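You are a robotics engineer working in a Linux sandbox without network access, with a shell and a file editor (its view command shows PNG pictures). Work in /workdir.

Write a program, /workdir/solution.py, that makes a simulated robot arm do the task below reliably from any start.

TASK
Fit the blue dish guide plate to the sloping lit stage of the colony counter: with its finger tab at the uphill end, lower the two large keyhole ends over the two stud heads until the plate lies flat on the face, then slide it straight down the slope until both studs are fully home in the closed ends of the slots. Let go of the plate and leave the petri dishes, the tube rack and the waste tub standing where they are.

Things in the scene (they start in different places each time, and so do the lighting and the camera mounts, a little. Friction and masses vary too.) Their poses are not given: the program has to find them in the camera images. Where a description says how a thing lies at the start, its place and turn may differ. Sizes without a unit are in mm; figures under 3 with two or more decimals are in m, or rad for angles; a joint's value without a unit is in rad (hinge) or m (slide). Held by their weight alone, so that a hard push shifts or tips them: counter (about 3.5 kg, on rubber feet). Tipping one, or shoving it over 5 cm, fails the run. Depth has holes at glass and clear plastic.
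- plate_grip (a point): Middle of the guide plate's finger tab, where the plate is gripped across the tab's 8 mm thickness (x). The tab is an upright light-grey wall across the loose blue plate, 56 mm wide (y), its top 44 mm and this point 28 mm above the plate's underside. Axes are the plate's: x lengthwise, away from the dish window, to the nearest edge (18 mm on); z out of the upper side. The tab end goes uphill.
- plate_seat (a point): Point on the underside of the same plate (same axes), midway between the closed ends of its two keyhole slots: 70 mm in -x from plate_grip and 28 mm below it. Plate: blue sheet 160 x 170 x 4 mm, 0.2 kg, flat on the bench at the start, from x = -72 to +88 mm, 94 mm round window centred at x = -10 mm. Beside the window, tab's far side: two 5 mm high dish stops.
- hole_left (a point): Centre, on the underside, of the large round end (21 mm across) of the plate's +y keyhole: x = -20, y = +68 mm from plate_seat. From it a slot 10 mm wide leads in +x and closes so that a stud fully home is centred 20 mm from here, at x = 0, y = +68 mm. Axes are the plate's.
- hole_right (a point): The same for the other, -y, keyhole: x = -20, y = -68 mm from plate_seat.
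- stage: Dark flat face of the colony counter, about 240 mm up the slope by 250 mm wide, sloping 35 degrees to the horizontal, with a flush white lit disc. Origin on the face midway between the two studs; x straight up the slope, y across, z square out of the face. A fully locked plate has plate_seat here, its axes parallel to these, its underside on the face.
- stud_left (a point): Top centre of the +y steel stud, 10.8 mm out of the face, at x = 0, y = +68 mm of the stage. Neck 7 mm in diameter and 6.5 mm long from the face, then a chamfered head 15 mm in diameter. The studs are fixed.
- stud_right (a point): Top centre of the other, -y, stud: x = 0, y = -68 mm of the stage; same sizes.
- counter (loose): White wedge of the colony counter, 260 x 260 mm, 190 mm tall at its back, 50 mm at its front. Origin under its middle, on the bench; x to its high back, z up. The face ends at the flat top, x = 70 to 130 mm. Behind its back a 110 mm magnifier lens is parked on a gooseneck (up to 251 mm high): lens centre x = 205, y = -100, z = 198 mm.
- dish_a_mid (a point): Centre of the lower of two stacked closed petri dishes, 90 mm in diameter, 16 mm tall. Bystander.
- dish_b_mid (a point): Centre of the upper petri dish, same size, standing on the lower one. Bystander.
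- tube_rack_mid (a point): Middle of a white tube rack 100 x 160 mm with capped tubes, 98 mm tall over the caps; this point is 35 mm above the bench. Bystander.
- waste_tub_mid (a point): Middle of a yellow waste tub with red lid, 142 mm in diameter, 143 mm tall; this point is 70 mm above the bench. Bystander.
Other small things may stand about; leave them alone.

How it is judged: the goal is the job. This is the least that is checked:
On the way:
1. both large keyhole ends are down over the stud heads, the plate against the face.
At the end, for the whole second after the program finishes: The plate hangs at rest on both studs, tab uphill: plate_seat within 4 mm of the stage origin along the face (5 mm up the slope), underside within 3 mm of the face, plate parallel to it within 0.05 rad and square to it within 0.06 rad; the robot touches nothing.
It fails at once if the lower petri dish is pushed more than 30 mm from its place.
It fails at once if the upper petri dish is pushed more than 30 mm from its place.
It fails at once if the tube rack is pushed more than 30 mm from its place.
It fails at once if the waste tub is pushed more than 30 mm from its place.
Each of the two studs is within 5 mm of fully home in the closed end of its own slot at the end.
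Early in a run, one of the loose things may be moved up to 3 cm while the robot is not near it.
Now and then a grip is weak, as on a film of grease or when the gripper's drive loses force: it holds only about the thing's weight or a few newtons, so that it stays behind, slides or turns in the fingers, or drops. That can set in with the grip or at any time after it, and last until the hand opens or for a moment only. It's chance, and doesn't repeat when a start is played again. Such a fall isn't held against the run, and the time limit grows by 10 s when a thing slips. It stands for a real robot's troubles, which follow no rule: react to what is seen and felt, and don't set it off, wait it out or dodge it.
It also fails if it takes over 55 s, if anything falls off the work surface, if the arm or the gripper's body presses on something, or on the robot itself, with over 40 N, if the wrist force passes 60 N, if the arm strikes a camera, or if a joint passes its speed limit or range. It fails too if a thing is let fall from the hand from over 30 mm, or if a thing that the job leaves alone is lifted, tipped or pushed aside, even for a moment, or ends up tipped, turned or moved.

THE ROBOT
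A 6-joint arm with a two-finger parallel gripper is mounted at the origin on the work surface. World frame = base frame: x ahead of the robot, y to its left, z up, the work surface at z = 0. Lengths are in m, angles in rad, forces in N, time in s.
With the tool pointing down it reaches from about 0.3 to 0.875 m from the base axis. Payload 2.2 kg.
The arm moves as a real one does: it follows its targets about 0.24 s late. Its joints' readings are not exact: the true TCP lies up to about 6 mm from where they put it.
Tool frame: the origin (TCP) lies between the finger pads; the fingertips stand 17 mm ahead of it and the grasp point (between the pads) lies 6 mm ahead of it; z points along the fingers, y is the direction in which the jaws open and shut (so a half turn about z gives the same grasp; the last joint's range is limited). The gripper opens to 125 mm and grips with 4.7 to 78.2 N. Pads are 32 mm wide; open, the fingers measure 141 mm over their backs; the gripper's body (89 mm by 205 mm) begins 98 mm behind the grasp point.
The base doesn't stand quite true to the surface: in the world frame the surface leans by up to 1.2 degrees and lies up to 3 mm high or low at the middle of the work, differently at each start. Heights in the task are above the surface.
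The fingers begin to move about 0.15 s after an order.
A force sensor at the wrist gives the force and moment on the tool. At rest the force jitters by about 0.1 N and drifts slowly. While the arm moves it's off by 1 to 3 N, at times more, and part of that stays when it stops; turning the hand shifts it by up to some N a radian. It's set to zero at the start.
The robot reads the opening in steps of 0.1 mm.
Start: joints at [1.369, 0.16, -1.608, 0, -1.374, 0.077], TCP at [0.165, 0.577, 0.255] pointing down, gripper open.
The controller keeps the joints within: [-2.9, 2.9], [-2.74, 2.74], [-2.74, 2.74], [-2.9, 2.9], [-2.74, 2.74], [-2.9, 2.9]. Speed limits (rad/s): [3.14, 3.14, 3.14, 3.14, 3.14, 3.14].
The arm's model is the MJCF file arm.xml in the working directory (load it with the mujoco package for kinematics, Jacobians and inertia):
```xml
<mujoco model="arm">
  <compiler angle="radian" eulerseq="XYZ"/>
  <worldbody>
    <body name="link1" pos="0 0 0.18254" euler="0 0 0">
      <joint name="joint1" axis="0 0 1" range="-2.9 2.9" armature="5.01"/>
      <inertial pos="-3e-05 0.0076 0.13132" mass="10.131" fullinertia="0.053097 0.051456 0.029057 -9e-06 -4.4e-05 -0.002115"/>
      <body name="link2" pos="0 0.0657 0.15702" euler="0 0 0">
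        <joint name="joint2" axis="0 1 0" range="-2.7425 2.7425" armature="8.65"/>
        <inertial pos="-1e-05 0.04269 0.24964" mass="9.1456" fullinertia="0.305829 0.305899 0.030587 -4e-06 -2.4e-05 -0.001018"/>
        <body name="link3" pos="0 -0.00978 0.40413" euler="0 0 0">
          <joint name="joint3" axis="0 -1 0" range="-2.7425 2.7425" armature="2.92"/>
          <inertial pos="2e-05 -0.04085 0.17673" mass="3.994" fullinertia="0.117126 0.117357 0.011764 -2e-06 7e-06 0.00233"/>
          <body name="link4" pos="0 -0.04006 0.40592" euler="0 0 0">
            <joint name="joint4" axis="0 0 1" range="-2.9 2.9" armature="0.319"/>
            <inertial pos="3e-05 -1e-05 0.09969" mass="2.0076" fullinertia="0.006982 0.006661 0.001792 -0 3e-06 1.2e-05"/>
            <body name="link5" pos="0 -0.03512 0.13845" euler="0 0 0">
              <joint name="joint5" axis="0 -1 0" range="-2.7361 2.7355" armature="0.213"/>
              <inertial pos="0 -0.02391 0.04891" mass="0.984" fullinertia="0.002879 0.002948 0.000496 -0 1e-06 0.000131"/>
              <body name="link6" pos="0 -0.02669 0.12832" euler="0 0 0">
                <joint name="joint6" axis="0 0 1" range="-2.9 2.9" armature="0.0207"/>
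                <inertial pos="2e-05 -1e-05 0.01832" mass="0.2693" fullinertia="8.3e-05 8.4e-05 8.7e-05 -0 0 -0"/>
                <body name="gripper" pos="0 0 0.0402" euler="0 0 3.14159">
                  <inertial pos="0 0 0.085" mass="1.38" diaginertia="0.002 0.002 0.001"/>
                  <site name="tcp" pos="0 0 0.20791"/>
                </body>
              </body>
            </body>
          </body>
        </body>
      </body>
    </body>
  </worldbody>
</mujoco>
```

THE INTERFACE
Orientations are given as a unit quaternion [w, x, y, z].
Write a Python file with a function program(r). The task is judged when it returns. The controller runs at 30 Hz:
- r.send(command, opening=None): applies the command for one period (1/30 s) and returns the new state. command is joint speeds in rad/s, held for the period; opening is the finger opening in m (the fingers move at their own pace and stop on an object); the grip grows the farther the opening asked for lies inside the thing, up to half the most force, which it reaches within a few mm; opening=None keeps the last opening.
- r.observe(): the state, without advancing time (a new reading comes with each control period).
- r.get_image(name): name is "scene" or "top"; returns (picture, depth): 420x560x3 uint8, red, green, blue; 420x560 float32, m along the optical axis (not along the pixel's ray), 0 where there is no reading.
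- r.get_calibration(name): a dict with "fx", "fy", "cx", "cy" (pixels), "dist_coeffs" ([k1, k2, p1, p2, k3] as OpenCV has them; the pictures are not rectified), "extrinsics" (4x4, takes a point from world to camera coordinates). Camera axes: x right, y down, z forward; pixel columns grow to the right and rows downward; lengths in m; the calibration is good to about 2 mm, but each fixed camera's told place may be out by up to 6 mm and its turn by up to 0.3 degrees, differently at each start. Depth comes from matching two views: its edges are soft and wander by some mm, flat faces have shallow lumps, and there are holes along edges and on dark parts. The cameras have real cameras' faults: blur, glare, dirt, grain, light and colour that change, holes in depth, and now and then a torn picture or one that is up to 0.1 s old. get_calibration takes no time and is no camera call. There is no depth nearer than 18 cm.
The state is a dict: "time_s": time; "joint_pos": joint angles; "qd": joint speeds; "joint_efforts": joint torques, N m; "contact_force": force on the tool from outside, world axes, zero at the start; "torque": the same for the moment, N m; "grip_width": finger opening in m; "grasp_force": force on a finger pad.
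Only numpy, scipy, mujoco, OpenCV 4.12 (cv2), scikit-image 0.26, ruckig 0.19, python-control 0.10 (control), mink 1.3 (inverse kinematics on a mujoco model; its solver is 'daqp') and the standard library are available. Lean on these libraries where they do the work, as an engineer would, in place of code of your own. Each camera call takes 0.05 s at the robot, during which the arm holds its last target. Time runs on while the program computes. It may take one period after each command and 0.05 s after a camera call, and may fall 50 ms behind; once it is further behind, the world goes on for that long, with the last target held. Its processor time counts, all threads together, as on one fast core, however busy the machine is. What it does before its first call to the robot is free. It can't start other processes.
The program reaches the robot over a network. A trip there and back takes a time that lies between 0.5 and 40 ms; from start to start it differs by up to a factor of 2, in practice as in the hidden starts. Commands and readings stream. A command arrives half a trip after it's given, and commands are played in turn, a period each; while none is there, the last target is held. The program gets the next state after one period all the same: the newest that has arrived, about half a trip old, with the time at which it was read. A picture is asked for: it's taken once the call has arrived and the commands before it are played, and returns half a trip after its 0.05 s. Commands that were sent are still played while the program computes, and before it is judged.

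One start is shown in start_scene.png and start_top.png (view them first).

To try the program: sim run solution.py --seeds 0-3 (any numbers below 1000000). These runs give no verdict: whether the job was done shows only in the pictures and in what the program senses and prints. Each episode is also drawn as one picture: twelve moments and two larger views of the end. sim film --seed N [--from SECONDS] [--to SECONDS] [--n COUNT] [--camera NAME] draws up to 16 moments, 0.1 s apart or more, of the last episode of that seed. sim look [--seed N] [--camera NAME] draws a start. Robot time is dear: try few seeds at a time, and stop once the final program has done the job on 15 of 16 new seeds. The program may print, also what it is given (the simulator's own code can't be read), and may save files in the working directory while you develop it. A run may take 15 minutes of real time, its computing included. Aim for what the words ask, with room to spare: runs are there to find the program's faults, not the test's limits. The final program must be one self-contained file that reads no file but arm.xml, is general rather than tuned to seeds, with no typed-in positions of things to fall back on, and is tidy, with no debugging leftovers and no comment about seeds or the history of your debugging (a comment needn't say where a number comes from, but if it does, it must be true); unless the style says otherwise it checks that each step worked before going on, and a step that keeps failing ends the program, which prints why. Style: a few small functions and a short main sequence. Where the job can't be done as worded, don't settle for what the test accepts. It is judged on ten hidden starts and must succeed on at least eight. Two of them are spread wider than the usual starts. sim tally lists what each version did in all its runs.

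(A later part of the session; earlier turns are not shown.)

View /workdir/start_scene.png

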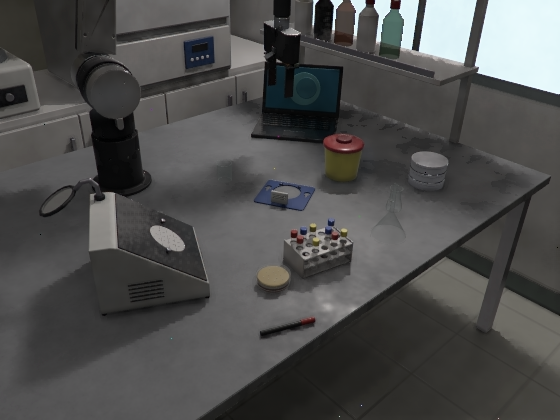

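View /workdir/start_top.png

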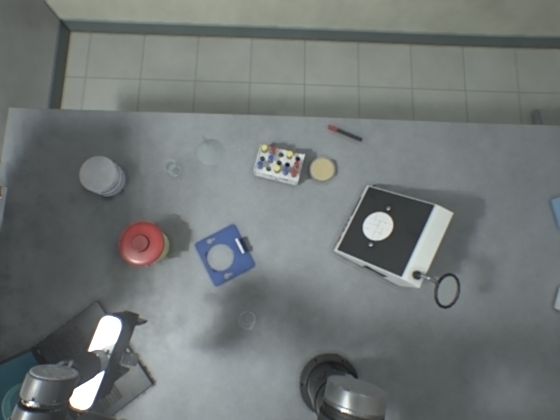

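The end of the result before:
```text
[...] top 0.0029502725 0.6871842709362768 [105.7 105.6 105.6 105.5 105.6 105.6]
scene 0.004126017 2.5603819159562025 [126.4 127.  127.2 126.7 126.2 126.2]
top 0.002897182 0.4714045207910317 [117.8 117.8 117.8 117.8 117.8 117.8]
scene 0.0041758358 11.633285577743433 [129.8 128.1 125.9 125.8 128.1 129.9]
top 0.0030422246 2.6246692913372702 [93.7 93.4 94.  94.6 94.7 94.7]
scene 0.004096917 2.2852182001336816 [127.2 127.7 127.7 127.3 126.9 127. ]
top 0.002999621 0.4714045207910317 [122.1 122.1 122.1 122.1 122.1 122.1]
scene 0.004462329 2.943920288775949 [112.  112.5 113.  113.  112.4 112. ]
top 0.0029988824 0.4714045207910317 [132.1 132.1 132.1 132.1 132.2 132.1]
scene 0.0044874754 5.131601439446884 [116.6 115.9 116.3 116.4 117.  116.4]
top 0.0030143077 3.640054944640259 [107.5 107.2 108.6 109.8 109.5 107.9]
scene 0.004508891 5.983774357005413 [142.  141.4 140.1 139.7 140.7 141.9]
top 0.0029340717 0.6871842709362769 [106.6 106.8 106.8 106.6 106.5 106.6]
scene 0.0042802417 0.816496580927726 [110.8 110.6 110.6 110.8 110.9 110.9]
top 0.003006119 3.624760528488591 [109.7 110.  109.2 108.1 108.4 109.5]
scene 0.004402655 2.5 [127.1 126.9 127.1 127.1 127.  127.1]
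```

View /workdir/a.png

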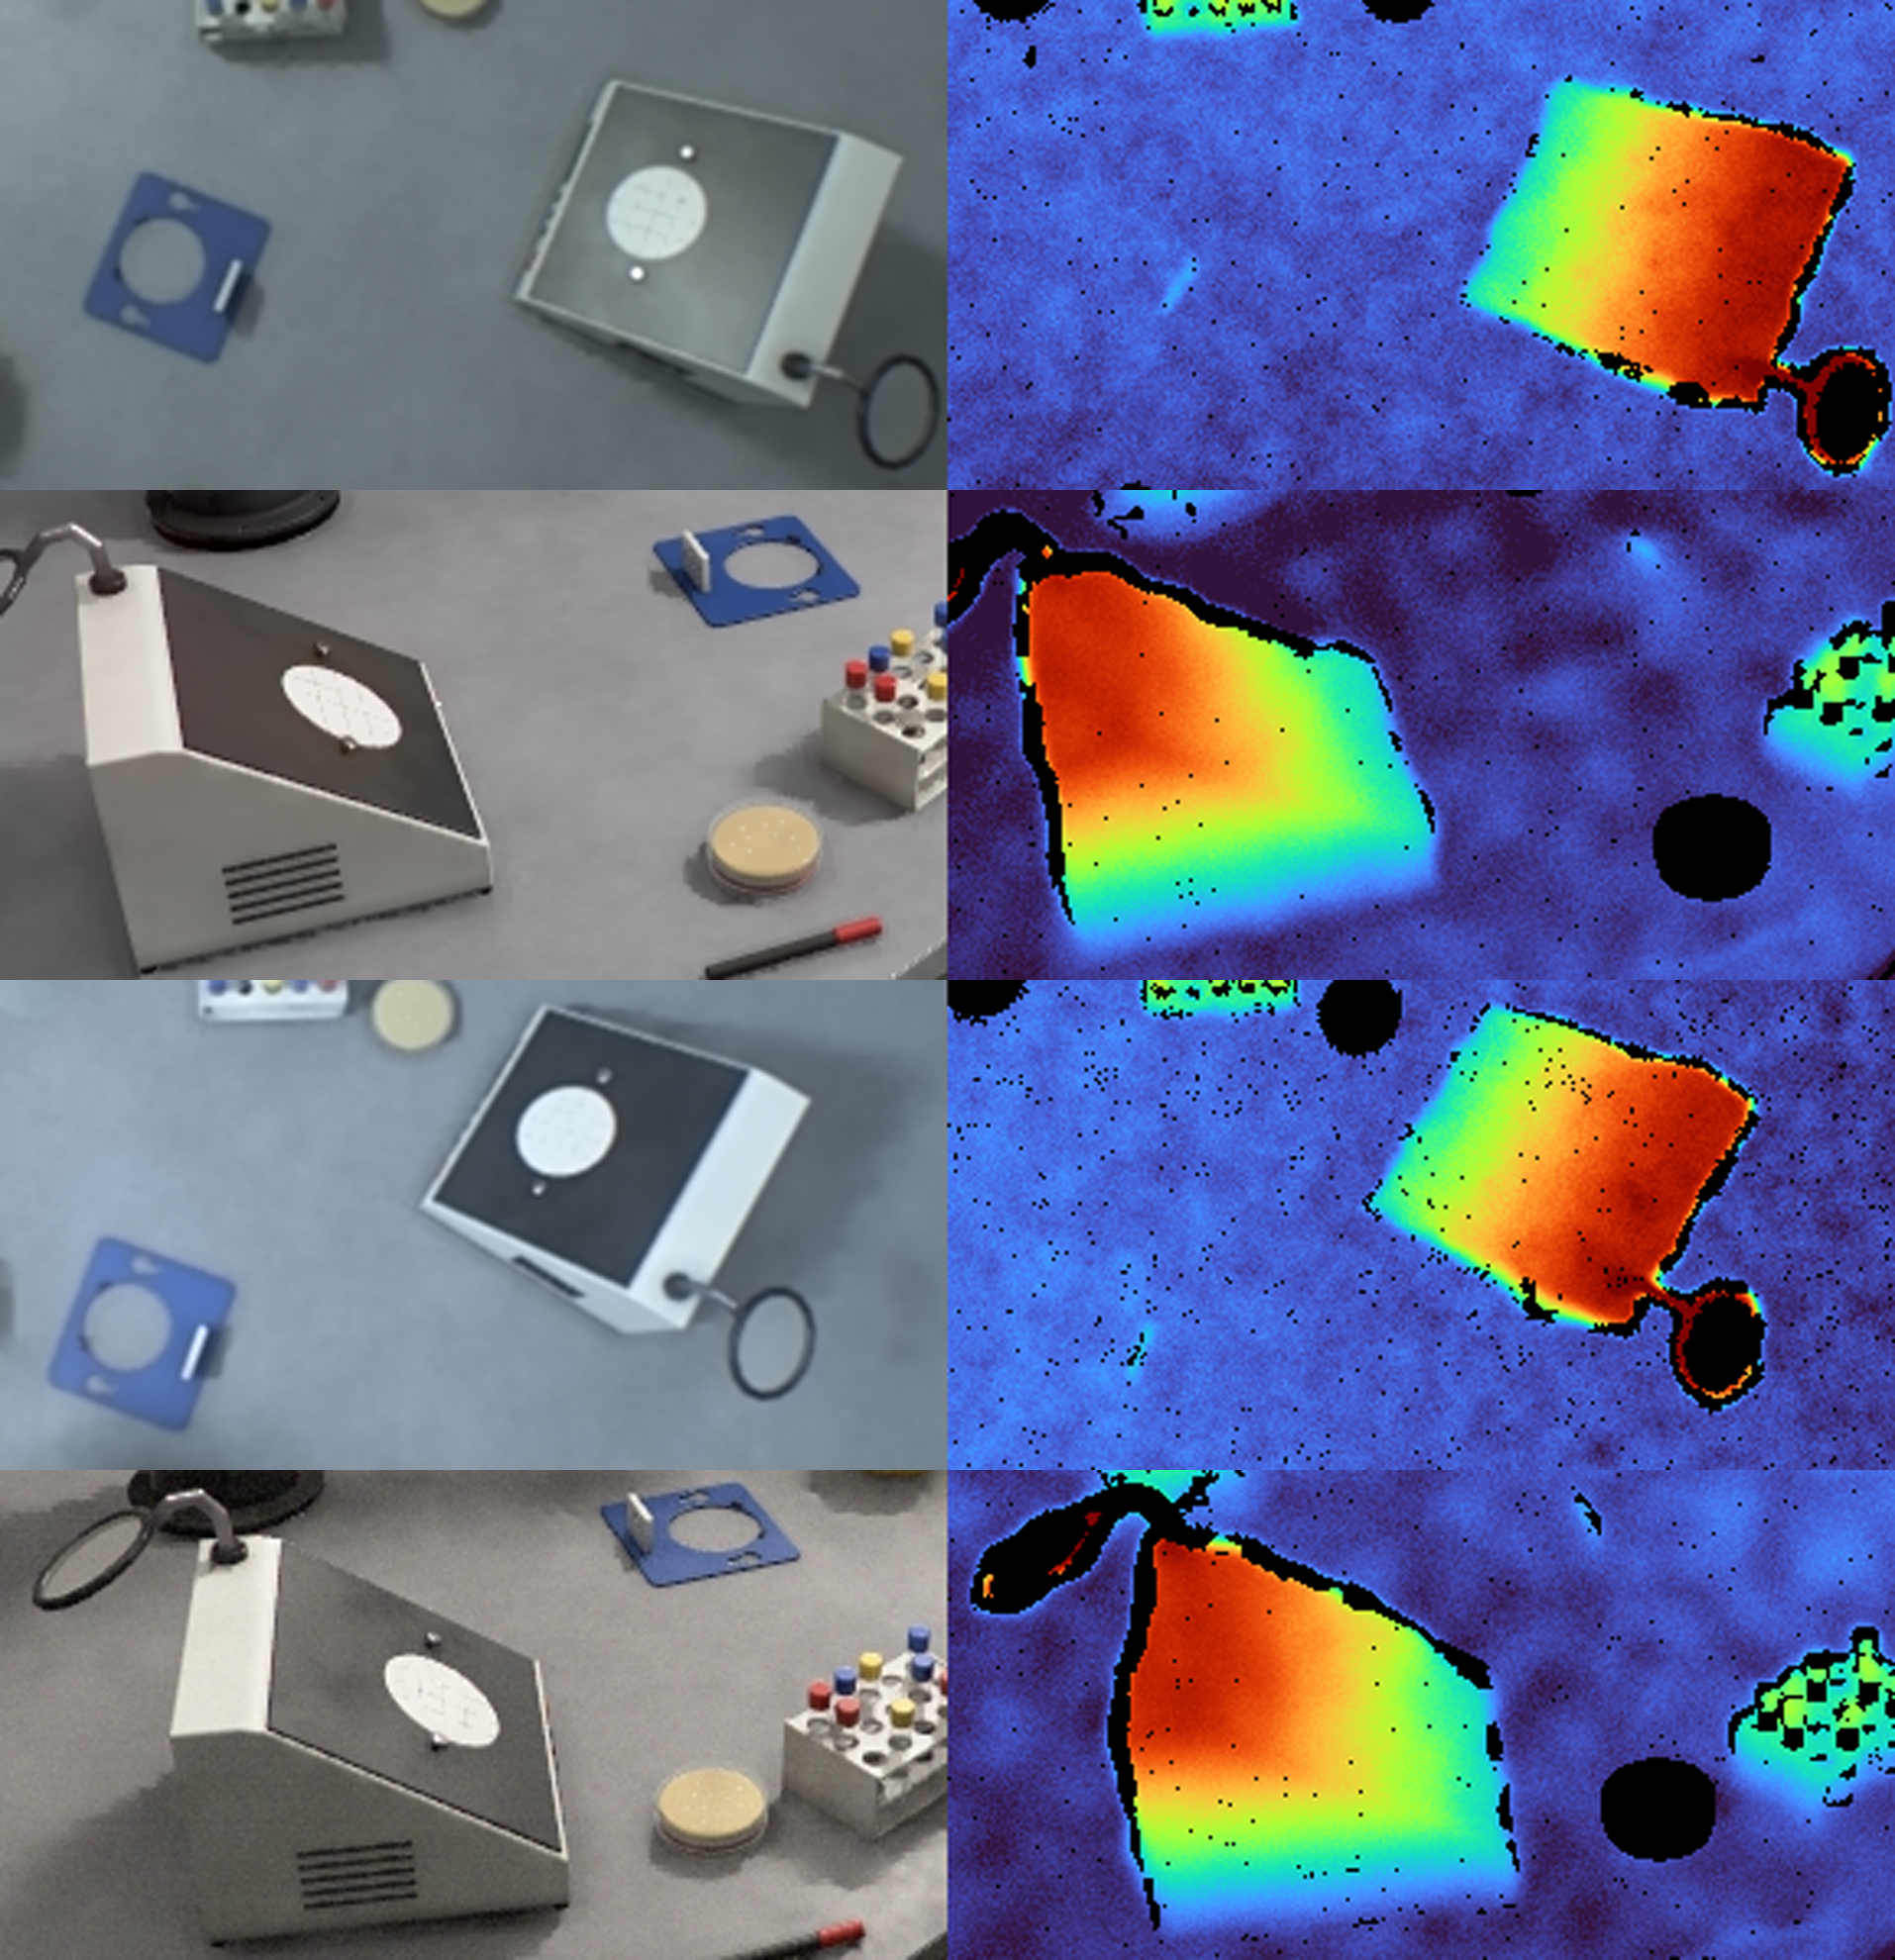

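```bash
cd /workdir; cat > vis.py <<'E'
import cv2
import numpy as np
from scipy import ndimage
from scipy.spatial.transform import Rotation

SLOPE = np.radians(35)
DISC_X, DISC_R = -0.010, 0.047
FACE_X = (-0.100, 0.140)
FACE_Y = 0.125


def pose(xyz=(0, 0, 0), rotvec=(0, 0, 0)):
    T = np.eye(4)
    T[:3, :3] = Rotation.from_rotvec(rotvec).as_matrix()
    T[:3, 3] = xyz
    return T


def frame(origin, z, x):
    z = z / np.linalg.norm(z)
    x = x - z * (x @ z)
    x = x / np.linalg.norm(x)
    T = np.eye(4)
    T[:3] = np.c_[x, np.cross(z, x), z, origin]
    return T


def apply(T, points):
    return points @ T[:3, :3].T + T[:3, 3]


def gap(A, B):
    """Shift and rotation vector that take pose A to pose B, in A's axes."""
    D = np.linalg.inv(A) @ B
    return np.r_[D[:3, 3], Rotation.from_matrix(D[:3, :3]).as_rotvec()]


class Camera:
    def __init__(self, cal):
        self.K = np.array([[cal["fx"], 0, cal["cx"]], [0, cal["fy"], cal["cy"]], [0, 0, 1]])
        self.dist = np.asarray(cal["dist_coeffs"], float)
        self.E = np.array(cal["extrinsics"], float)
        self.place = np.linalg.inv(self.E)[:3, 3]
        self.shift = np.zeros(3)
        pixels = np.mgrid[:420, :560][::-1].reshape(2, -1).T.astype(float)
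        rays = cv2.undistortPoints(pixels[:, None], self.K, self.dist).reshape(420, 560, 2)
        self.rays = np.dstack([rays, np.ones((420, 560))]) @ self.E[:3, :3]

    def set(self, shots):
        pictures, depths = (np.array(a, np.float32) for a in zip(*shots))
        rgb = np.median(pictures, 0)
        self.grey = rgb.mean(2)
        self.blue = rgb[..., 2] - (rgb[..., 0] + rgb[..., 1]) / 2
        self.depth = depths.sum(0) / np.maximum((depths > 0).sum(0), 1)
        self.rgb = rgb

    def cloud(self):
        return self.place + self.shift + self.rays * self.depth[..., None]

    def project(self, points):
        p = apply(self.E, points - self.shift)
        xy = p[..., :2] / p[..., 2:]
        r2 = (xy ** 2).sum(-1, keepdims=True)
        k1, k2, _, _, k3 = self.dist
        return xy * (1 + r2 * (k1 + r2 * (k2 + r2 * k3))) * self.K[[0, 1], [0, 1]] + self.K[:2, 2]

    def rectify(self, image, T, half, step):
        """The image as it lies on the xy plane of pose T: columns along x, rows along y."""
        s = np.arange(-round(half / step), round(half / step) + 1) * step
        x, y = np.meshgrid(s, s)
        return sample(image, self.project(apply(T, np.dstack([x, y, 0 * x]))))


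def sample(image, uv, order=1):
    return ndimage.map_coordinates(image, [uv[..., 1], uv[..., 0]], order=order, mode="nearest")


def fit_plane(points):
    keep = np.ones(len(points), bool)
    for _ in range(5):
        centre = points[keep].mean(0)
        normal = np.linalg.eigh(np.cov(points[keep].T))[1][:, 0]
        off = np.abs((points - centre) @ normal)
        keep = off < 3.5 * np.median(off)
    return centre, normal * np.sign(normal[2])


def find_bench(cam):
    p = cam.cloud()[::3, ::3].reshape(-1, 3)
    centre, normal = fit_plane(p[(np.abs(p[:, 2]) < 0.03) & (np.hypot(p[:, 0], p[:, 1]) < 0.875)])
    return frame(centre, normal, np.array([1.0, 0, 0]))


def rough_stage(cam, bench):
    p = apply(np.linalg.inv(bench), cam.cloud())
    seen = ((cam.depth > 0) & (p[..., 2] > 0.03) & (p[..., 2] < 0.2)).astype(float)
    smooth = cv2.GaussianBlur(p * seen[..., None], (0, 0), 2.5) / (cv2.GaussianBlur(seen, (0, 0), 2.5)[..., None] + 1e-9)
    n = np.cross(np.gradient(smooth, axis=0), np.gradient(smooth, axis=1))
    slope = np.arctan2(np.hypot(n[..., 0], n[..., 1]), np.abs(n[..., 2]))
    labels, _ = ndimage.label(ndimage.binary_opening(ndimage.binary_closing((np.abs(slope - SLOPE) < 0.2) & (seen > 0)), iterations=2))
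    face = (labels == 1 + np.argmax(np.bincount(labels.ravel())[1:])) & (seen > 0)
    centre, normal = fit_plane(p[face])
    T = bench @ pose(centre, (0, 0, np.arctan2(-normal[1], -normal[0]))) @ pose(rotvec=(0, -SLOPE, 0))
    step = 0.002
    flat = cam.rectify(cam.grey, T, 0.16, step).astype(np.float32)
    radius = np.hypot(*np.mgrid[-30:31, -30:31]) * step
    score = cv2.matchTemplate(flat, (radius < DISC_R).astype(np.float32), cv2.TM_CCOEFF_NORMED)
    _, best, _, at = cv2.minMaxLoc(score)
    x, y = (np.array(at) - len(score) // 2) * step
    print(best,face.sum(),np.degrees(np.arccos(normal[2])))
    return T @ pose((x - DISC_X, y, 0))
E
cat > t1.py <<'E'
import pickle,glob
from vis import *
D=[pickle.load(open(f,'rb')) for f in sorted(glob.glob('data/c*.pkl'))]
R=[]
for d in D:
    cams=[Camera(d[c+'_cal']) for c in('top','scene')]
    for c,n in zip(cams,('top','scene')): c.set(d[n][:3])
    B=find_bench(cams[0]);B2=find_bench(cams[1])
    S=rough_stage(cams[0],B)
    print(B[:3,2].round(4),B2[:3,2].round(4),gap(B,B2)[2].round(4),S[:3,3].round(3),gap(B,S)[2].round(4),np.degrees(np.arctan2(S[1,0],S[0,0])).round(1))
    R.append([c.rectify(c.grey,S,.16,.001) for c in cams])
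R=np.array(R)
m=R[:,0].mean(0)
cv2.imwrite('a.png',np.vstack([np.hstack(R[:4,0]),np.hstack(R[:4,1]),np.hstack(R[4:,0]),np.hstack(R[4:,1])]))
g=np.gradient(m[130:190].mean(0));g2=np.gradient(m[:,150:260].mean(1))
from scipy.signal import find_peaks
for gg in (np.gradient(m[157:164].mean(0)),np.gradient(m[:,147:154].mean(1))): print([(i-160,gg[i].round()) for i in find_peaks(abs(gg),2)[0]])
E
python3 t1.py
```

View /workdir/a.png

```text
0.9170941710472107 4454 35.286120540811126
[-0.0193 -0.0024  0.9998] [-0.0206 -0.0045  0.9998] -0.0115 [ 0.52  -0.208  0.114] 0.113 -114.0
0.8937907814979553 4083 35.462126561290965
[ 0.001  -0.0125  0.9999] [ 0.003  -0.0141  0.9999] 0.012 [ 0.58  -0.208  0.11 ] 0.1125 -131.7
0.8903802037239075 4149 34.44944664472208
[-0.0054 -0.0147  0.9999] [-0.0016 -0.0176  0.9998] 0.0054 [ 0.549 -0.206  0.106] 0.1131 -128.6
0.9003481268882751 3961 35.3269798229283
[ 0.0191 -0.0031  0.9998] [ 1.600e-02 -6.000e-04  9.999e-01] 0.003 [ 0.546 -0.11   0.111] 0.1148 -100.4
0.9031010270118713 4177 35.08096968797976
[ 0.0013 -0.0182  0.9998] [ 0.0025 -0.0154  0.9999] -0.0088 [ 0.581 -0.139  0.113] 0.1132 -122.0
0.890055239200592 3911 35.694212693143285
[0.0123 0.0013 0.9999] [0.0164 0.0036 0.9999] 0.0142 [ 0.599 -0.177  0.109] 0.1152 -128.5
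0.9109773635864258 4108 34.97842361004774
[-0.0137 -0.0158  0.9998] [-0.0057 -0.0174  0.9998] 0.004 [ 0.575 -0.132  0.111] 0.113 -125.1
0.8939833045005798 4485 35.07262623841703
[ 0.0137 -0.0013  0.9999] [ 0.0123 -0.0055  0.9999] 0.0034 [ 0.563 -0.197  0.113] 0.1141 -119.2
[(np.int64(-113), np.float32(7.0)), (np.int64(-104), np.float32(-12.0)), (np.int64(-61), np.float32(16.0)), (np.int64(41), np.float32(-18.0)), (np.int64(130), np.float32(17.0))]
[(np.int64(-148), np.float32(4.0)), (np.int64(-133), np.float32(2.0)), (np.int64(-125), np.float32(-14.0)), (np.int64(-71), np.float32(6.0)), (np.int64(-60), np.float32(-6.0)), (np.int64(-50), np.float32(18.0)), (np.int64(51), np.float32(-17.0)), (np.int64(66), np.float32(6.0)), (np.int64(77), np.float32(-5.0)), (np.int64(124), np.float32(10.0)), (np.int64(131), np.float32(-4.0))]
[ WARN:0@2.022] global loadsave.cpp:1063 imwrite_ Unsupported depth image for selected encoder is fallbacked to CV_8U.
```

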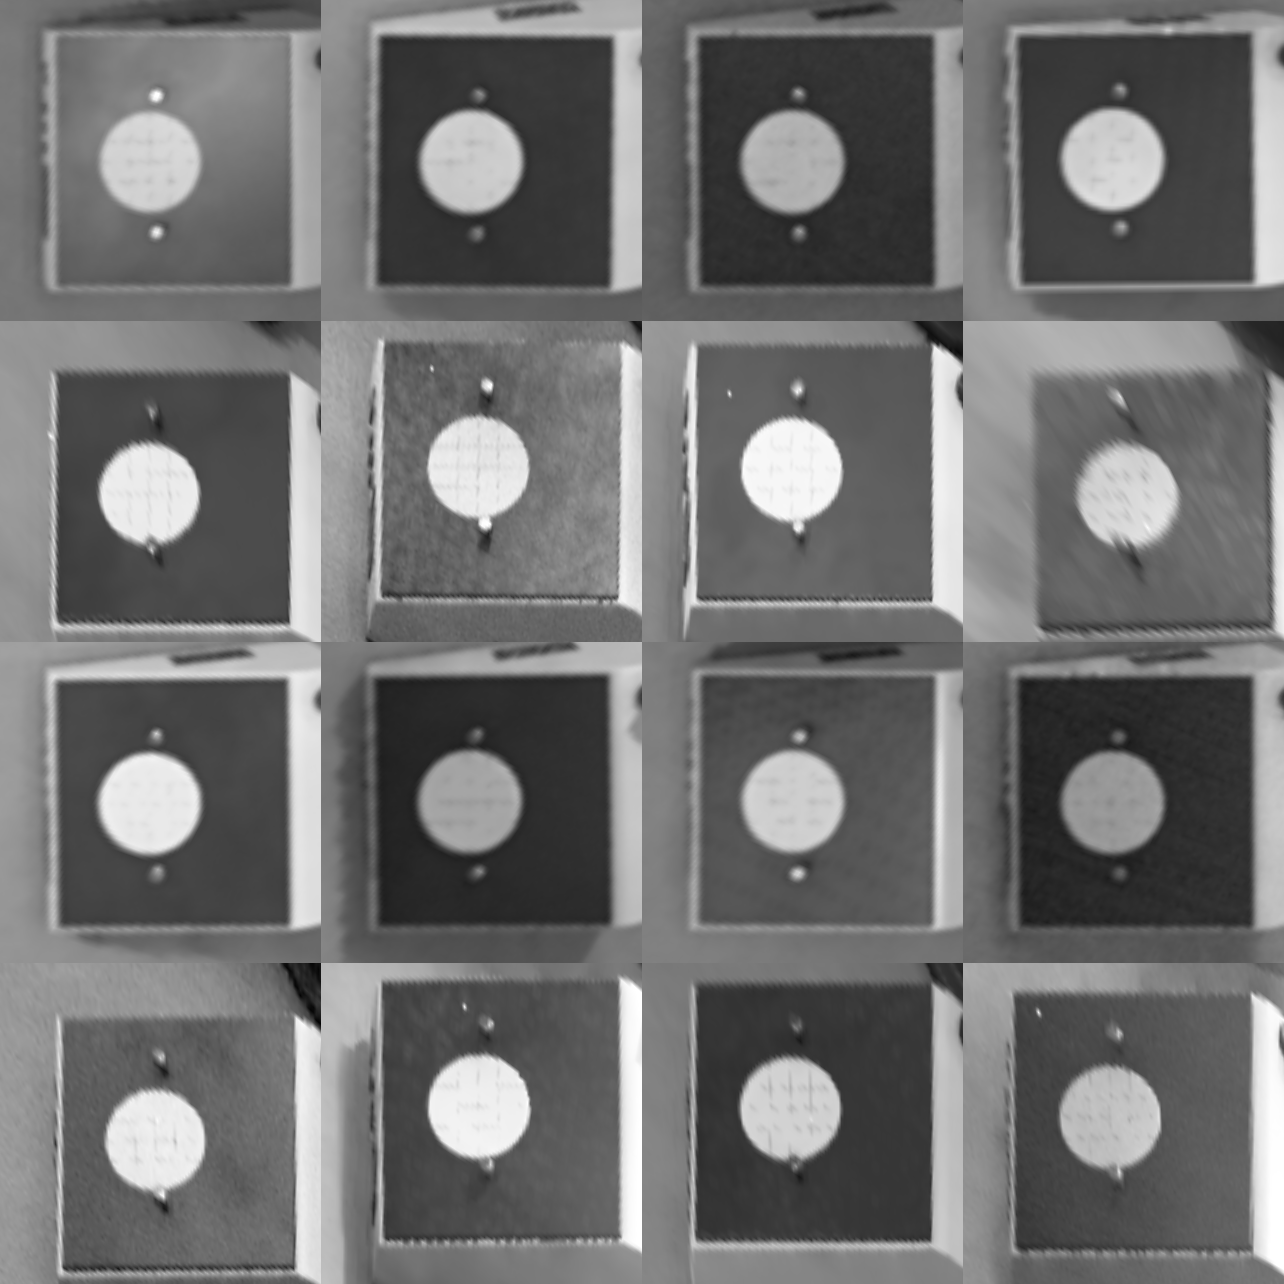

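```bash
cd /workdir; cat > t2.py <<'E'
from vis import *
import mujoco
m=mujoco.MjModel.from_xml_path('arm.xml');d=mujoco.MjData(m)
def fk(q):
    d.qpos[:]=q;mujoco.mj_kinematics(m,d);mujoco.mj_comPos(m,d);T=np.eye(4);T[:3,:3]=d.site_xmat[0].reshape(3,3);T[:3,3]=d.site_xpos[0];return T
def ik(T,q):
    q=q.copy();J=np.zeros((6,6))
    for i in range(200):
        A=fk(q);e=gap(A,T);e=np.r_[A[:3,:3]@e[:3],A[:3,:3]@e[3:]];mujoco.mj_jacSite(m,d,J[:3],J[3:],0)
        dq=np.linalg.solve(J.T@J+1e-4*np.eye(6),J.T@e);q+=dq*min(1,.1/max(abs(dq).max(),1e-9))
    return q
q0=np.array([1.369,.16,-1.608,0,-1.374,.077]);print(fk(q0).round(2))
cam=np.array([.3465,.183,1.338]);cam2=np.array([1.54,-.73,.91])
t=np.linspace(0,1,20)[:,None];C=np.array([[-.072,-.085,0],[.088,-.085,0],[.088,.085,0],[-.072,.085,0]])
a=np.linspace(0,6.28,30)
P=np.vstack([C[i]*(1-t)+C[(i+1)%4]*t for i in range(4)]+[np.c_[-.01+.047*np.cos(a),.047*np.sin(a),0*a]])
for lean in (-40,-30,-20,0,20,30):
  out=[]
  for x,y,yaw in ((.52,-.21,-114),(.58,-.21,-132),(.55,-.11,-100),(.58,-.14,-122),(.6,-.25,-150),(.5,-.1,-85),(.5,-.25,-90),(.6,-.08,-145)):
    S=pose((x,y,.113),(0,0,np.radians(yaw)))@pose(rotvec=(0,-SLOPE,0))@pose((.02,0,.025))
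    G=S@pose((.07,0,.028),(-np.radians(lean),0,0))@frame(np.array([0,0,.006]),np.array([0,0,-1.]),np.array([0,-1.,0]))
    q=ik(G,np.array([0,0,-1.6,0,-1.5,0.]));fk(q);X=d.xpos.copy()
    vs=[]
    for c in (cam,cam2):
      W=apply(S,P);s=np.linspace(0,1,300)[:,None,None];R=W*(1-s)+c*s
      L=apply(np.linalg.inv(G),R)
      hit=((abs(L[...,0])<.045)&(abs(L[...,1])<.102)&(L[...,2]<-.092)&(L[...,2]>-.17))|((abs(L[...,0])<.016)&(abs(L[...,1])<.02)&(L[...,2]<.017)&(L[...,2]>-.17))
      for A,B,r in ((X[7]+G[:3,2]*.05,X[6],.04),(X[6],X[5],.05),(X[5],X[4],.05),(X[4],X[3],.055),(X[3],X[2],.07)):
        u=np.clip((R-A)@(B-A)/((B-A)@(B-A)),0,1);hit|=np.linalg.norm(R-A-u[...,None]*(B-A),axis=-1)<r
      vs.append(1-hit.any(0).mean())
    out.append('%.2f/%.2f'%tuple(vs))
    if yaw==-122: qq=q
  print(lean,*out,qq.round(2))
E
python3 t2.py
```

```text
[[ 0.28  0.96 -0.    0.16]
 [ 0.96 -0.28 -0.    0.58]
 [-0.    0.   -1.    0.26]
 [ 0.    0.    0.    1.  ]]
-40 0.45/0.95 0.38/0.95 0.48/0.94 0.42/0.95 0.30/0.88 0.54/0.94 0.54/0.93 0.40/0.87 [ 0.25 -0.03 -2.27 -1.08 -1.06 -1.92]
-30 0.38/0.95 0.40/0.95 0.40/0.94 0.43/0.95 0.47/0.88 0.48/0.94 0.46/0.93 0.51/0.87 [ 0.22  0.06 -2.1  -0.88 -1.16 -2.09]
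-20 0.41/0.95 0.34/0.95 0.43/0.94 0.48/0.95 0.27/0.87 0.39/0.94 0.38/0.93 0.56/0.86 [ 0.18  0.16 -1.93 -0.72 -1.28 -2.22]
0 0.25/0.94 0.17/0.95 0.36/0.93 0.24/0.95 0.07/0.77 0.46/0.94 0.33/0.92 0.16/0.86 [ 0.07  0.41 -1.57 -0.48 -1.56 -2.41]
20 0.20/0.94 0.09/0.80 0.30/0.93 0.15/0.95 0.15/0.71 0.48/0.94 0.35/0.90 0.15/0.75 [-0.04  0.68 -1.2  -0.32 -1.87 -2.51]
30 0.18/0.93 0.11/0.69 0.30/0.91 0.12/0.94 0.31/0.67 0.44/0.94 0.38/0.90 0.36/0.67 [-0.09  0.83 -1.01 -0.25 -2.04 -2.53]
```

```bash
cd /workdir; python3 - <<'E'
s=open('vis.py').read()
s=s.replace("DISC_X, DISC_R = -0.010, 0.047\nFACE_X = (-0.100, 0.140)","DISC_X, DISC_R = -0.010, 0.050\nFACE_X = (-0.104, 0.130)\nPLATE_X, PLATE_Y, PLATE_Z = (-0.072, 0.088), 0.085, 0.004\nWINDOW_X, WINDOW_R = -0.010, 0.047")
s=s.replace("    print(best,face.sum(),np.degrees(np.arccos(normal[2])))\n","")
s=s.replace("from scipy import ndimage\n","from scipy import ndimage\nfrom scipy.optimize import least_squares\n")
s+='''

def side(a, b, count):
    """Edge points from a to b; rows are x, y and the normal that points to the right of the way."""
    along = np.subtract(b, a) / np.hypot(*np.subtract(b, a))
    return np.c_[np.linspace(a, b, count), np.tile([along[1], -along[0]], (count, 1))]


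def ring(x, radius, count, outward):
    angle = np.arange(count) * 2 * np.pi / count
    n = np.c_[np.cos(angle), np.sin(angle)]
    return np.c_[n * radius + (x, 0), n * outward]


def box(xs, y, count, corner):
    """Edge points of a rectangle with outward normals: -y side, +x side, +y side, -x side."""
    c = corner
    return [side((xs[0] + c, -y), (xs[1] - c, -y), count), side((xs[1], c - y), (xs[1], y - c), count),
            side((xs[1] - c, y), (xs[0] + c, y), count), side((xs[0], y - c), (xs[0], c - y), count)]


# Normals point from bright to dark on the stage and from blue to not blue on the plate.
STAGE_EDGES = np.vstack([ring(DISC_X, DISC_R, 60, 1), box(FACE_X, FACE_Y, 40, 0.015)[1] * (1, 1, -1, -1)])
PLATE_EDGES = np.vstack(box(PLATE_X, PLATE_Y, 24, 0.014) + [ring(WINDOW_X, WINDOW_R, 48, -1)])


def find_edges(cam, image, T, edges, thickness, reach):
    """Looks across each modelled edge, reach pixels to either side, for the steepest fall of the image."""
    points, normals = np.c_[edges[:, :2], np.zeros(len(edges))], np.c_[edges[:, 2:], np.zeros(len(edges))]
    eye = apply(np.linalg.inv(T), cam.place)
    points[:, 2] = thickness * (((eye - points) * normals).sum(1) < 0)
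    uv = cam.project(apply(T, points))
    along = cam.project(apply(T, points + 0.001 * np.cross((0, 0, 1), normals))) - uv
    along /= np.linalg.norm(along, axis=1, keepdims=True)
    across = along[:, ::-1] * (1, -1)
    across *= np.sign(((cam.project(apply(T, points + 0.001 * normals)) - uv) * across).sum(1, keepdims=True))
    s = np.arange(-reach - 2, reach + 2.01, 0.25)
    profile = np.mean([sample(image, (uv + k * along)[:, None] + s[:, None] * across[:, None]) for k in (-1, 0, 1)], 0)
    fall = -4 * ndimage.gaussian_filter1d(profile, 3, order=1, mode="nearest")[:, 8:-8]
    peak = np.clip(fall.argmax(1), 1, fall.shape[1] - 2)
    a, b, c = (fall[np.arange(len(fall)), peak + k] for k in (-1, 0, 1))
    offset = s[8 + peak] + 0.125 * (a - c) / np.minimum(a - 2 * b + c, -1e-6)
    depth = apply(cam.E, apply(T, points) - cam.shift)[:, 2]
    hidden = sample(cam.blocker, uv, 0) < depth - 0.06
    good = ~hidden & (b > a) & (b >= c) & (b > max(3.0, 0.35 * np.percentile(b, 85)))
    return points[good], (uv + offset[:, None] * across)[good], across[good], (~hidden).sum()


def fit_pose(cams, channel, edges, thickness, prior, sigma, reaches, shift_sigma=0.0):
    """Fits a pose near prior to the edges in all cameras; with shift_sigma, the cameras' places too."""
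    x = np.zeros(6 + 3 * len(cams) * (shift_sigma > 0))
    scale = np.r_[sigma, np.full(len(x) - 6, shift_sigma)]

    def unpack(x):
        v = x * scale
        for cam, shift in zip(cams, v[6:].reshape(-1, 3)):
            cam.shift = shift
        return prior @ pose(v[:3], v[3:6])

    def misses(x):
        T = unpack(x)
        return [((cam.project(apply(T, p)) - uv) * n).sum(1) for cam, (p, uv, n, _) in zip(cams, found)]

    def cost(x):
        e = np.concatenate(misses(x)) / (0.15 * reach + 0.15)
        return np.r_[np.sign(e) * np.sqrt(np.log1p(e ** 2)) * 0.7, x]

    for reach in reaches:
        T = unpack(x)
        found = [find_edges(cam, getattr(cam, channel), T, edges, thickness, reach) for cam in cams]
        x = least_squares(cost, x, method="lm", max_nfev=8 * (len(x) + 1), ftol=1e-3).x
    hits = np.array([(np.abs(e) < 0.8).sum() for e in misses(x)])
    global LAST; LAST=(found,misses(x))
    return unpack(x), hits, np.array([f[3] for f in found])


def rough_plate(cam, bench):
    """Plate pose from the depth of the best blue patch and a match of the outline over all turns."""
    p = cam.cloud()
    height = apply(np.linalg.inv(bench), p)[..., 2]
    near = (cam.depth > 0) & (np.abs(height - 0.12) < 0.15) & (np.hypot(p[..., 0], p[..., 1]) < 0.95)
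    blue = cv2.GaussianBlur(cam.blue, (0, 0), 1) - np.median(cam.blue[near])
    labels, _ = ndimage.label(ndimage.binary_closing(near & (blue > 14)))
    sizes = np.bincount(labels.ravel())[1:]
    step = 0.003
    x, y = np.mgrid[-42:43, -42:43][::-1] * step
    solid = ((x > PLATE_X[0]) & (x < PLATE_X[1]) & (np.abs(y) < PLATE_Y) & (np.hypot(x - WINDOW_X, y) > WINDOW_R))
    best, T = 0.0, None
    for label in [i + 1 for i in np.argsort(-sizes)[:3] if sizes[i] > 200]:
        centre, normal = fit_plane(p[near & (labels == label)])
        above = apply(np.linalg.inv(bench), centre)[2]
        if above < 0.012 and normal @ bench[:3, 2] > np.cos(0.1):
            centre, normal = centre + (PLATE_Z - above) * bench[:3, 2], bench[:3, 2]
        plane = frame(centre, normal, np.array([1.0, 0, 0]))
        flat = cam.rectify(blue, plane, 0.18, step).astype(np.float32)
        for turn in range(0, 360, 4):
            template = cv2.warpAffine(solid.astype(np.float32), cv2.getRotationMatrix2D((42, 42), -turn, 1), (85, 85))
            score = cv2.matchTemplate(flat, template, cv2.TM_CCOEFF_NORMED)
            _, match, _, at = cv2.minMaxLoc(score)
            if match > best:
                xy = (np.array(at) - len(score) // 2) * step
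                best, T = match, plane @ pose((*xy, -PLATE_Z), (0, 0, np.radians(turn)))
    return T,best
'''
s=s.replace("        self.rgb = rgb\n","        self.blocker = ndimage.minimum_filter(np.where(self.depth > 0, self.depth, 9), 5)\n        self.rgb = rgb\n")
open('vis.py','w').write(s)
E
cat > t1.py <<'E'
import pickle,glob,time,vis
from vis import *
np.set_printoptions(suppress=True,precision=2,linewidth=150)
D=[pickle.load(open(f,'rb')) for f in sorted(glob.glob('data/c*.pkl'))]
def draw(cams,T):
    o=[]
    for c,f,e in zip(cams,*vis.LAST):
        u=c.project(T[:3,3]).astype(int)-50;im=cv2.resize(c.rgb[u[1]:u[1]+100,u[0]:u[0]+110].astype(np.uint8),None,fx=4,fy=4,interpolation=cv2.INTER_CUBIC)[...,::-1].copy()
        for p,k in zip(f[1],e): cv2.circle(im,tuple(((p-u+.5)*4).astype(int)),1,(0,255,0) if abs(k)<.8 else (0,0,255),-1)
        o.append(im)
    return np.hstack(o)
if __name__=='__main__':
 R=[]
 for d in D:
  for k in (0,3):
    cams=[Camera(d[c+'_cal']) for c in('top','scene')]
    t=time.time()
    for c,n in zip(cams,('top','scene')): c.set(d[n][k:k+3])
    B=find_bench(cams[0]);t1=time.time()
    S0=rough_stage(cams[0],B);t2=time.time()
    S,h,v=fit_pose(cams,'grey',STAGE_EDGES,0,S0,[.01,.01,.004,.004,.004,.04],(10,5,2,2),.006);t3=time.time()
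    a=draw(cams,S)
    print('S',gap(S0,S)*1000,h,v,[c.shift*1000 for c in cams],[e.std().round(2) for e in vis.LAST[1]],S[:3,3]*1000,np.degrees(np.arctan2(S[1,0],S[0,0])).round(2))
    B=find_bench(cams[0]);t3=time.time()
    P0,b=rough_plate(cams[0],B);t4=time.time()
    P,h,v=fit_pose(cams,'blue',PLATE_EDGES,PLATE_Z,P0,[.01,.01,.01,.05,.05,.1],(6,3,2));t5=time.time()
    print('  P',round(b,2),gap(P0,P)*1000,h,v,[e.std().round(2) for e in vis.LAST[1]],P[:3,3]*1000,np.diff([t,t1,t2,t3,t4,t5]))
    if k==0:R.append(np.hstack([a,draw(cams,P)]))
 cv2.imwrite('a.png',np.vstack([R[i] for i in (0,1,3,7)]))
E
OMP_NUM_THREADS=1 python3 t1.py
```

View /workdir/a.png

```text
S [ 0.3   4.11  0.63 -0.34  3.88 -0.17] [100  98] [100 100] [array([ 4.64, -2.31, -2.1 ]), array([-6.26,  2.23,  0.84])] [np.float64(0.09), np.float64(0.17)] [ 525.51 -210.54  114.72] -114.03
  P 0.9 [ 3.89  0.55  2.51 18.15 -9.39 16.65] [121 130] [144 144] [np.float64(0.53), np.float64(0.41)] [474.75 297.7    1.58] [0.08 0.05 0.04 0.07 0.02]
S [0.2  5.57 0.49 0.39 3.9  3.4 ] [100  98] [100 100] [array([ 4.21, -2.07, -2.18]), array([-6.26,  2.34,  1.19])] [np.float64(0.09), np.float64(0.21)] [ 525.08 -210.24  114.79] -114.0
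  P 0.9 [  4.26  -1.76   2.79  17.51 -11.22  18.38] [123 131] [144 144] [np.float64(0.5), np.float64(0.41)] [474.63 297.81   1.84] [0.06 0.04 0.03 0.07 0.02]
S [ 6.84 -2.78  5.22  0.97  1.16  9.75] [100  98] [100 100] [array([-1.33, -4.57, -4.37]), array([-1.1 ,  0.53, -6.71])] [np.float64(0.09), np.float64(0.09)] [ 577.58 -209.17  118.32] -131.0
  P 0.89 [  4.31  -0.57  13.61   0.69  -4.67 -33.17] [108 132] [144 143] [np.float64(0.53), np.float64(0.25)] [543.4  341.7   13.82] [0.06 0.04 0.04 0.07 0.02]
S [ 6.64 -1.62  5.01  0.29  1.2   7.54] [100  98] [100 100] [array([-1.63, -4.22, -4.33]), array([-0.96,  0.6 , -6.32])] [np.float64(0.09), np.float64(0.09)] [ 577.27 -208.8   118.4 ] -131.01
  P 0.89 [  3.04  -2.65  13.64   2.53  -4.57 -34.8 ] [105 131] [144 144] [np.float64(0.57), np.float64(0.31)] [543.26 342.1   13.96] [0.06 0.03 0.03 0.07 0.02]
S [ 3.13 -5.    4.29 -2.14  1.32 -1.44] [100  99] [100 100] [array([-1.08, -1.83, -9.37]), array([-0.36, -2.77,  0.74])] [np.float64(0.1), np.float64(0.09)] [ 546.86 -204.5   111.18] -128.7
  P 0.91 [  3.58  -0.88  17.37   6.99 -15.9  -14.22] [124 142] [144 144] [np.float64(0.5), np.float64(0.27)] [509.56 262.42   7.47] [0.06 0.03 0.03 0.07 0.02]
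S [ 2.42 -4.39  4.32 -1.81  1.37  0.24] [100  99] [100 100] [array([-1.36, -1.79, -9.38]), array([-0.41, -2.85,  0.85])] [np.float64(0.1), np.float64(0.09)] [ 546.55 -204.47  111.12] -128.71
  P 0.91 [  3.1   -1.44  17.55   6.58 -15.62 -13.51] [121 141] [144 144] [np.float64(0.53), np.float64(0.27)] [509.33 262.51   7.44] [0.05 0.03 0.03 0.07 0.02]
S [  7.27   5.13   1.21  -0.66  10.4  -11.26] [100  94] [100 100] [array([ 5.8 , -8.52, -0.35]), array([-7.57,  9.45, -3.35])] [np.float64(0.09), np.float64(0.32)] [ 549.89 -116.31  115.64] -101.23
  P 0.91 [  1.76   0.62   4.67  12.82 -10.32  13.08] [131 136] [144 144] [np.float64(0.4), np.float64(0.23)] [465.55 350.55   3.16] [0.06 0.03 0.04 0.07 0.02]
S [  8.55   5.23   1.37  -2.07  10.48 -20.07] [100  94] [100 100] [array([ 5.74, -8.37, -0.55]), array([-7.53,  9.48, -3.7 ])] [np.float64(0.09), np.float64(0.33)] [ 549.83 -116.22  115.23] -101.36
  P 0.91 [  2.08   0.7    4.2   10.24 -10.32  14.74] [124 135] [144 143] [np.float64(0.43), np.float64(0.23)] [465.31 350.81   2.52] [0.05 0.04 0.04 0.07 0.01]
S [ 1.85  4.83  0.12 -0.18  1.79 -6.2 ] [100  98] [100 100] [array([ 3.86, -5.53, -0.39]), array([-5.12,  6.8 , -0.2 ])] [np.float64(0.11), np.float64(0.22)] [ 585.9  -144.18  114.24] -122.46
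  P 0.89 [  2.68  -2.81   1.28  16.38 -12.89  22.86] [115 132] [144 144] [np.float64(0.57), np.float64(0.41)] [396.8  310.98   9.35] [0.06 0.04 0.03 0.07 0.02]
S [ 2.3   4.94  0.16 -0.46  1.88 -7.72] [100  98] [100 100] [array([ 3.9 , -5.49, -0.4 ]), array([-5.15,  6.86, -0.35])] [np.float64(0.11), np.float64(0.23)] [ 585.95 -144.16  114.15] -122.48
  P 0.89 [  2.95  -3.09   1.37  13.74 -16.31  23.16] [119 139] [144 144] [np.float64(0.57), np.float64(0.36)] [396.93 311.02   9.33] [0.06 0.04 0.03 0.07 0.02]
S [ 8.1  -4.43  4.58 -3.2   0.31 -5.15] [100 100] [100 100] [array([-2.58, -4.45, -4.75]), array([ 1.49,  0.7 , -5.34])] [np.float64(0.12), np.float64(0.14)] [ 594.23 -176.24  116.45] -128.82
  P 0.91 [  0.53  -0.75  16.     4.61 -18.87  13.29] [122 138] [144 142] [np.float64(0.5), np.float64(0.27)] [432.1  177.99   6.74] [0.05 0.03 0.04 0.07 0.02]
S [  7.2   -4.1    4.37  -3.57   0.23 -11.29] [100 100] [100 100] [array([-2.8 , -4.29, -4.57]), array([ 1.65,  0.61, -4.95])] [np.float64(0.12), np.float64(0.15)] [ 593.99 -176.09  116.55] -128.9
  P 0.91 [  0.62  -1.4   15.77   4.86 -18.6   13.47] [122 137] [144 142] [np.float64(0.52), np.float64(0.26)] [431.78 178.21   6.82] [0.05 0.04 0.04 0.13 0.02]
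S [ 3.66 -2.08  3.95 -1.25  2.03  5.94] [100  99] [100 100] [array([ 1.  , -1.97, -5.57]), array([-2.58, -1.62, -2.54])] [np.float64(0.07), np.float64(0.16)] [ 572.39 -131.56  115.88] -124.72
  P 0.92 [  0.11  -0.72  12.58  -0.9  -11.64   7.54] [118 127] [144 141] [np.float64(0.56), np.float64(0.29)] [469.24 304.92  10.03] [0.06 0.03 0.03 0.07 0.02]
S [ 3.59 -1.76  3.94 -2.44  2.04 -5.12] [100  99] [100 100] [array([ 1.2 , -2.07, -5.37]), array([-2.84, -1.48, -2.71])] [np.float64(0.06), np.float64(0.17)] [ 572.57 -131.66  116.06] -124.86
  P 0.92 [  0.63  -0.64  12.72  -0.57 -11.28   8.62] [117 129] [144 142] [np.float64(0.56), np.float64(0.29)] [469.56 304.58  10.31] [0.06 0.04 0.03 0.07 0.02]
S [ 2.22  1.95  3.83 -1.    2.49 -1.4 ] [100  97] [100 100] [array([ 2.77, -4.  , -4.61]), array([-5.6 ,  0.63, -2.88])] [np.float64(0.1), np.float64(0.27)] [ 565.41 -197.58  117.79] -119.26
  P 0.92 [  1.65  -0.95  11.67  12.02 -10.94  20.64] [124 134] [144 144] [np.float64(0.5), np.float64(0.29)] [431.7  256.2    8.82] [0.06 0.04 0.04 0.07 0.02]
S [ 2.7   2.31  3.86  0.59  2.68 11.75] [100  96] [100 100] [array([ 2.4 , -3.83, -5.11]), array([-5.35,  0.65, -2.53])] [np.float64(0.11), np.float64(0.28)] [ 564.99 -197.25  117.62] -119.1
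  P 0.92 [ 1.55 -0.47 12.24 11.77 -9.74 17.12] [126 132] [144 144] [np.float64(0.49), np.float64(0.28)] [431.44 256.43   8.89] [0.06 0.04 0.03 0.07 0.02]
```

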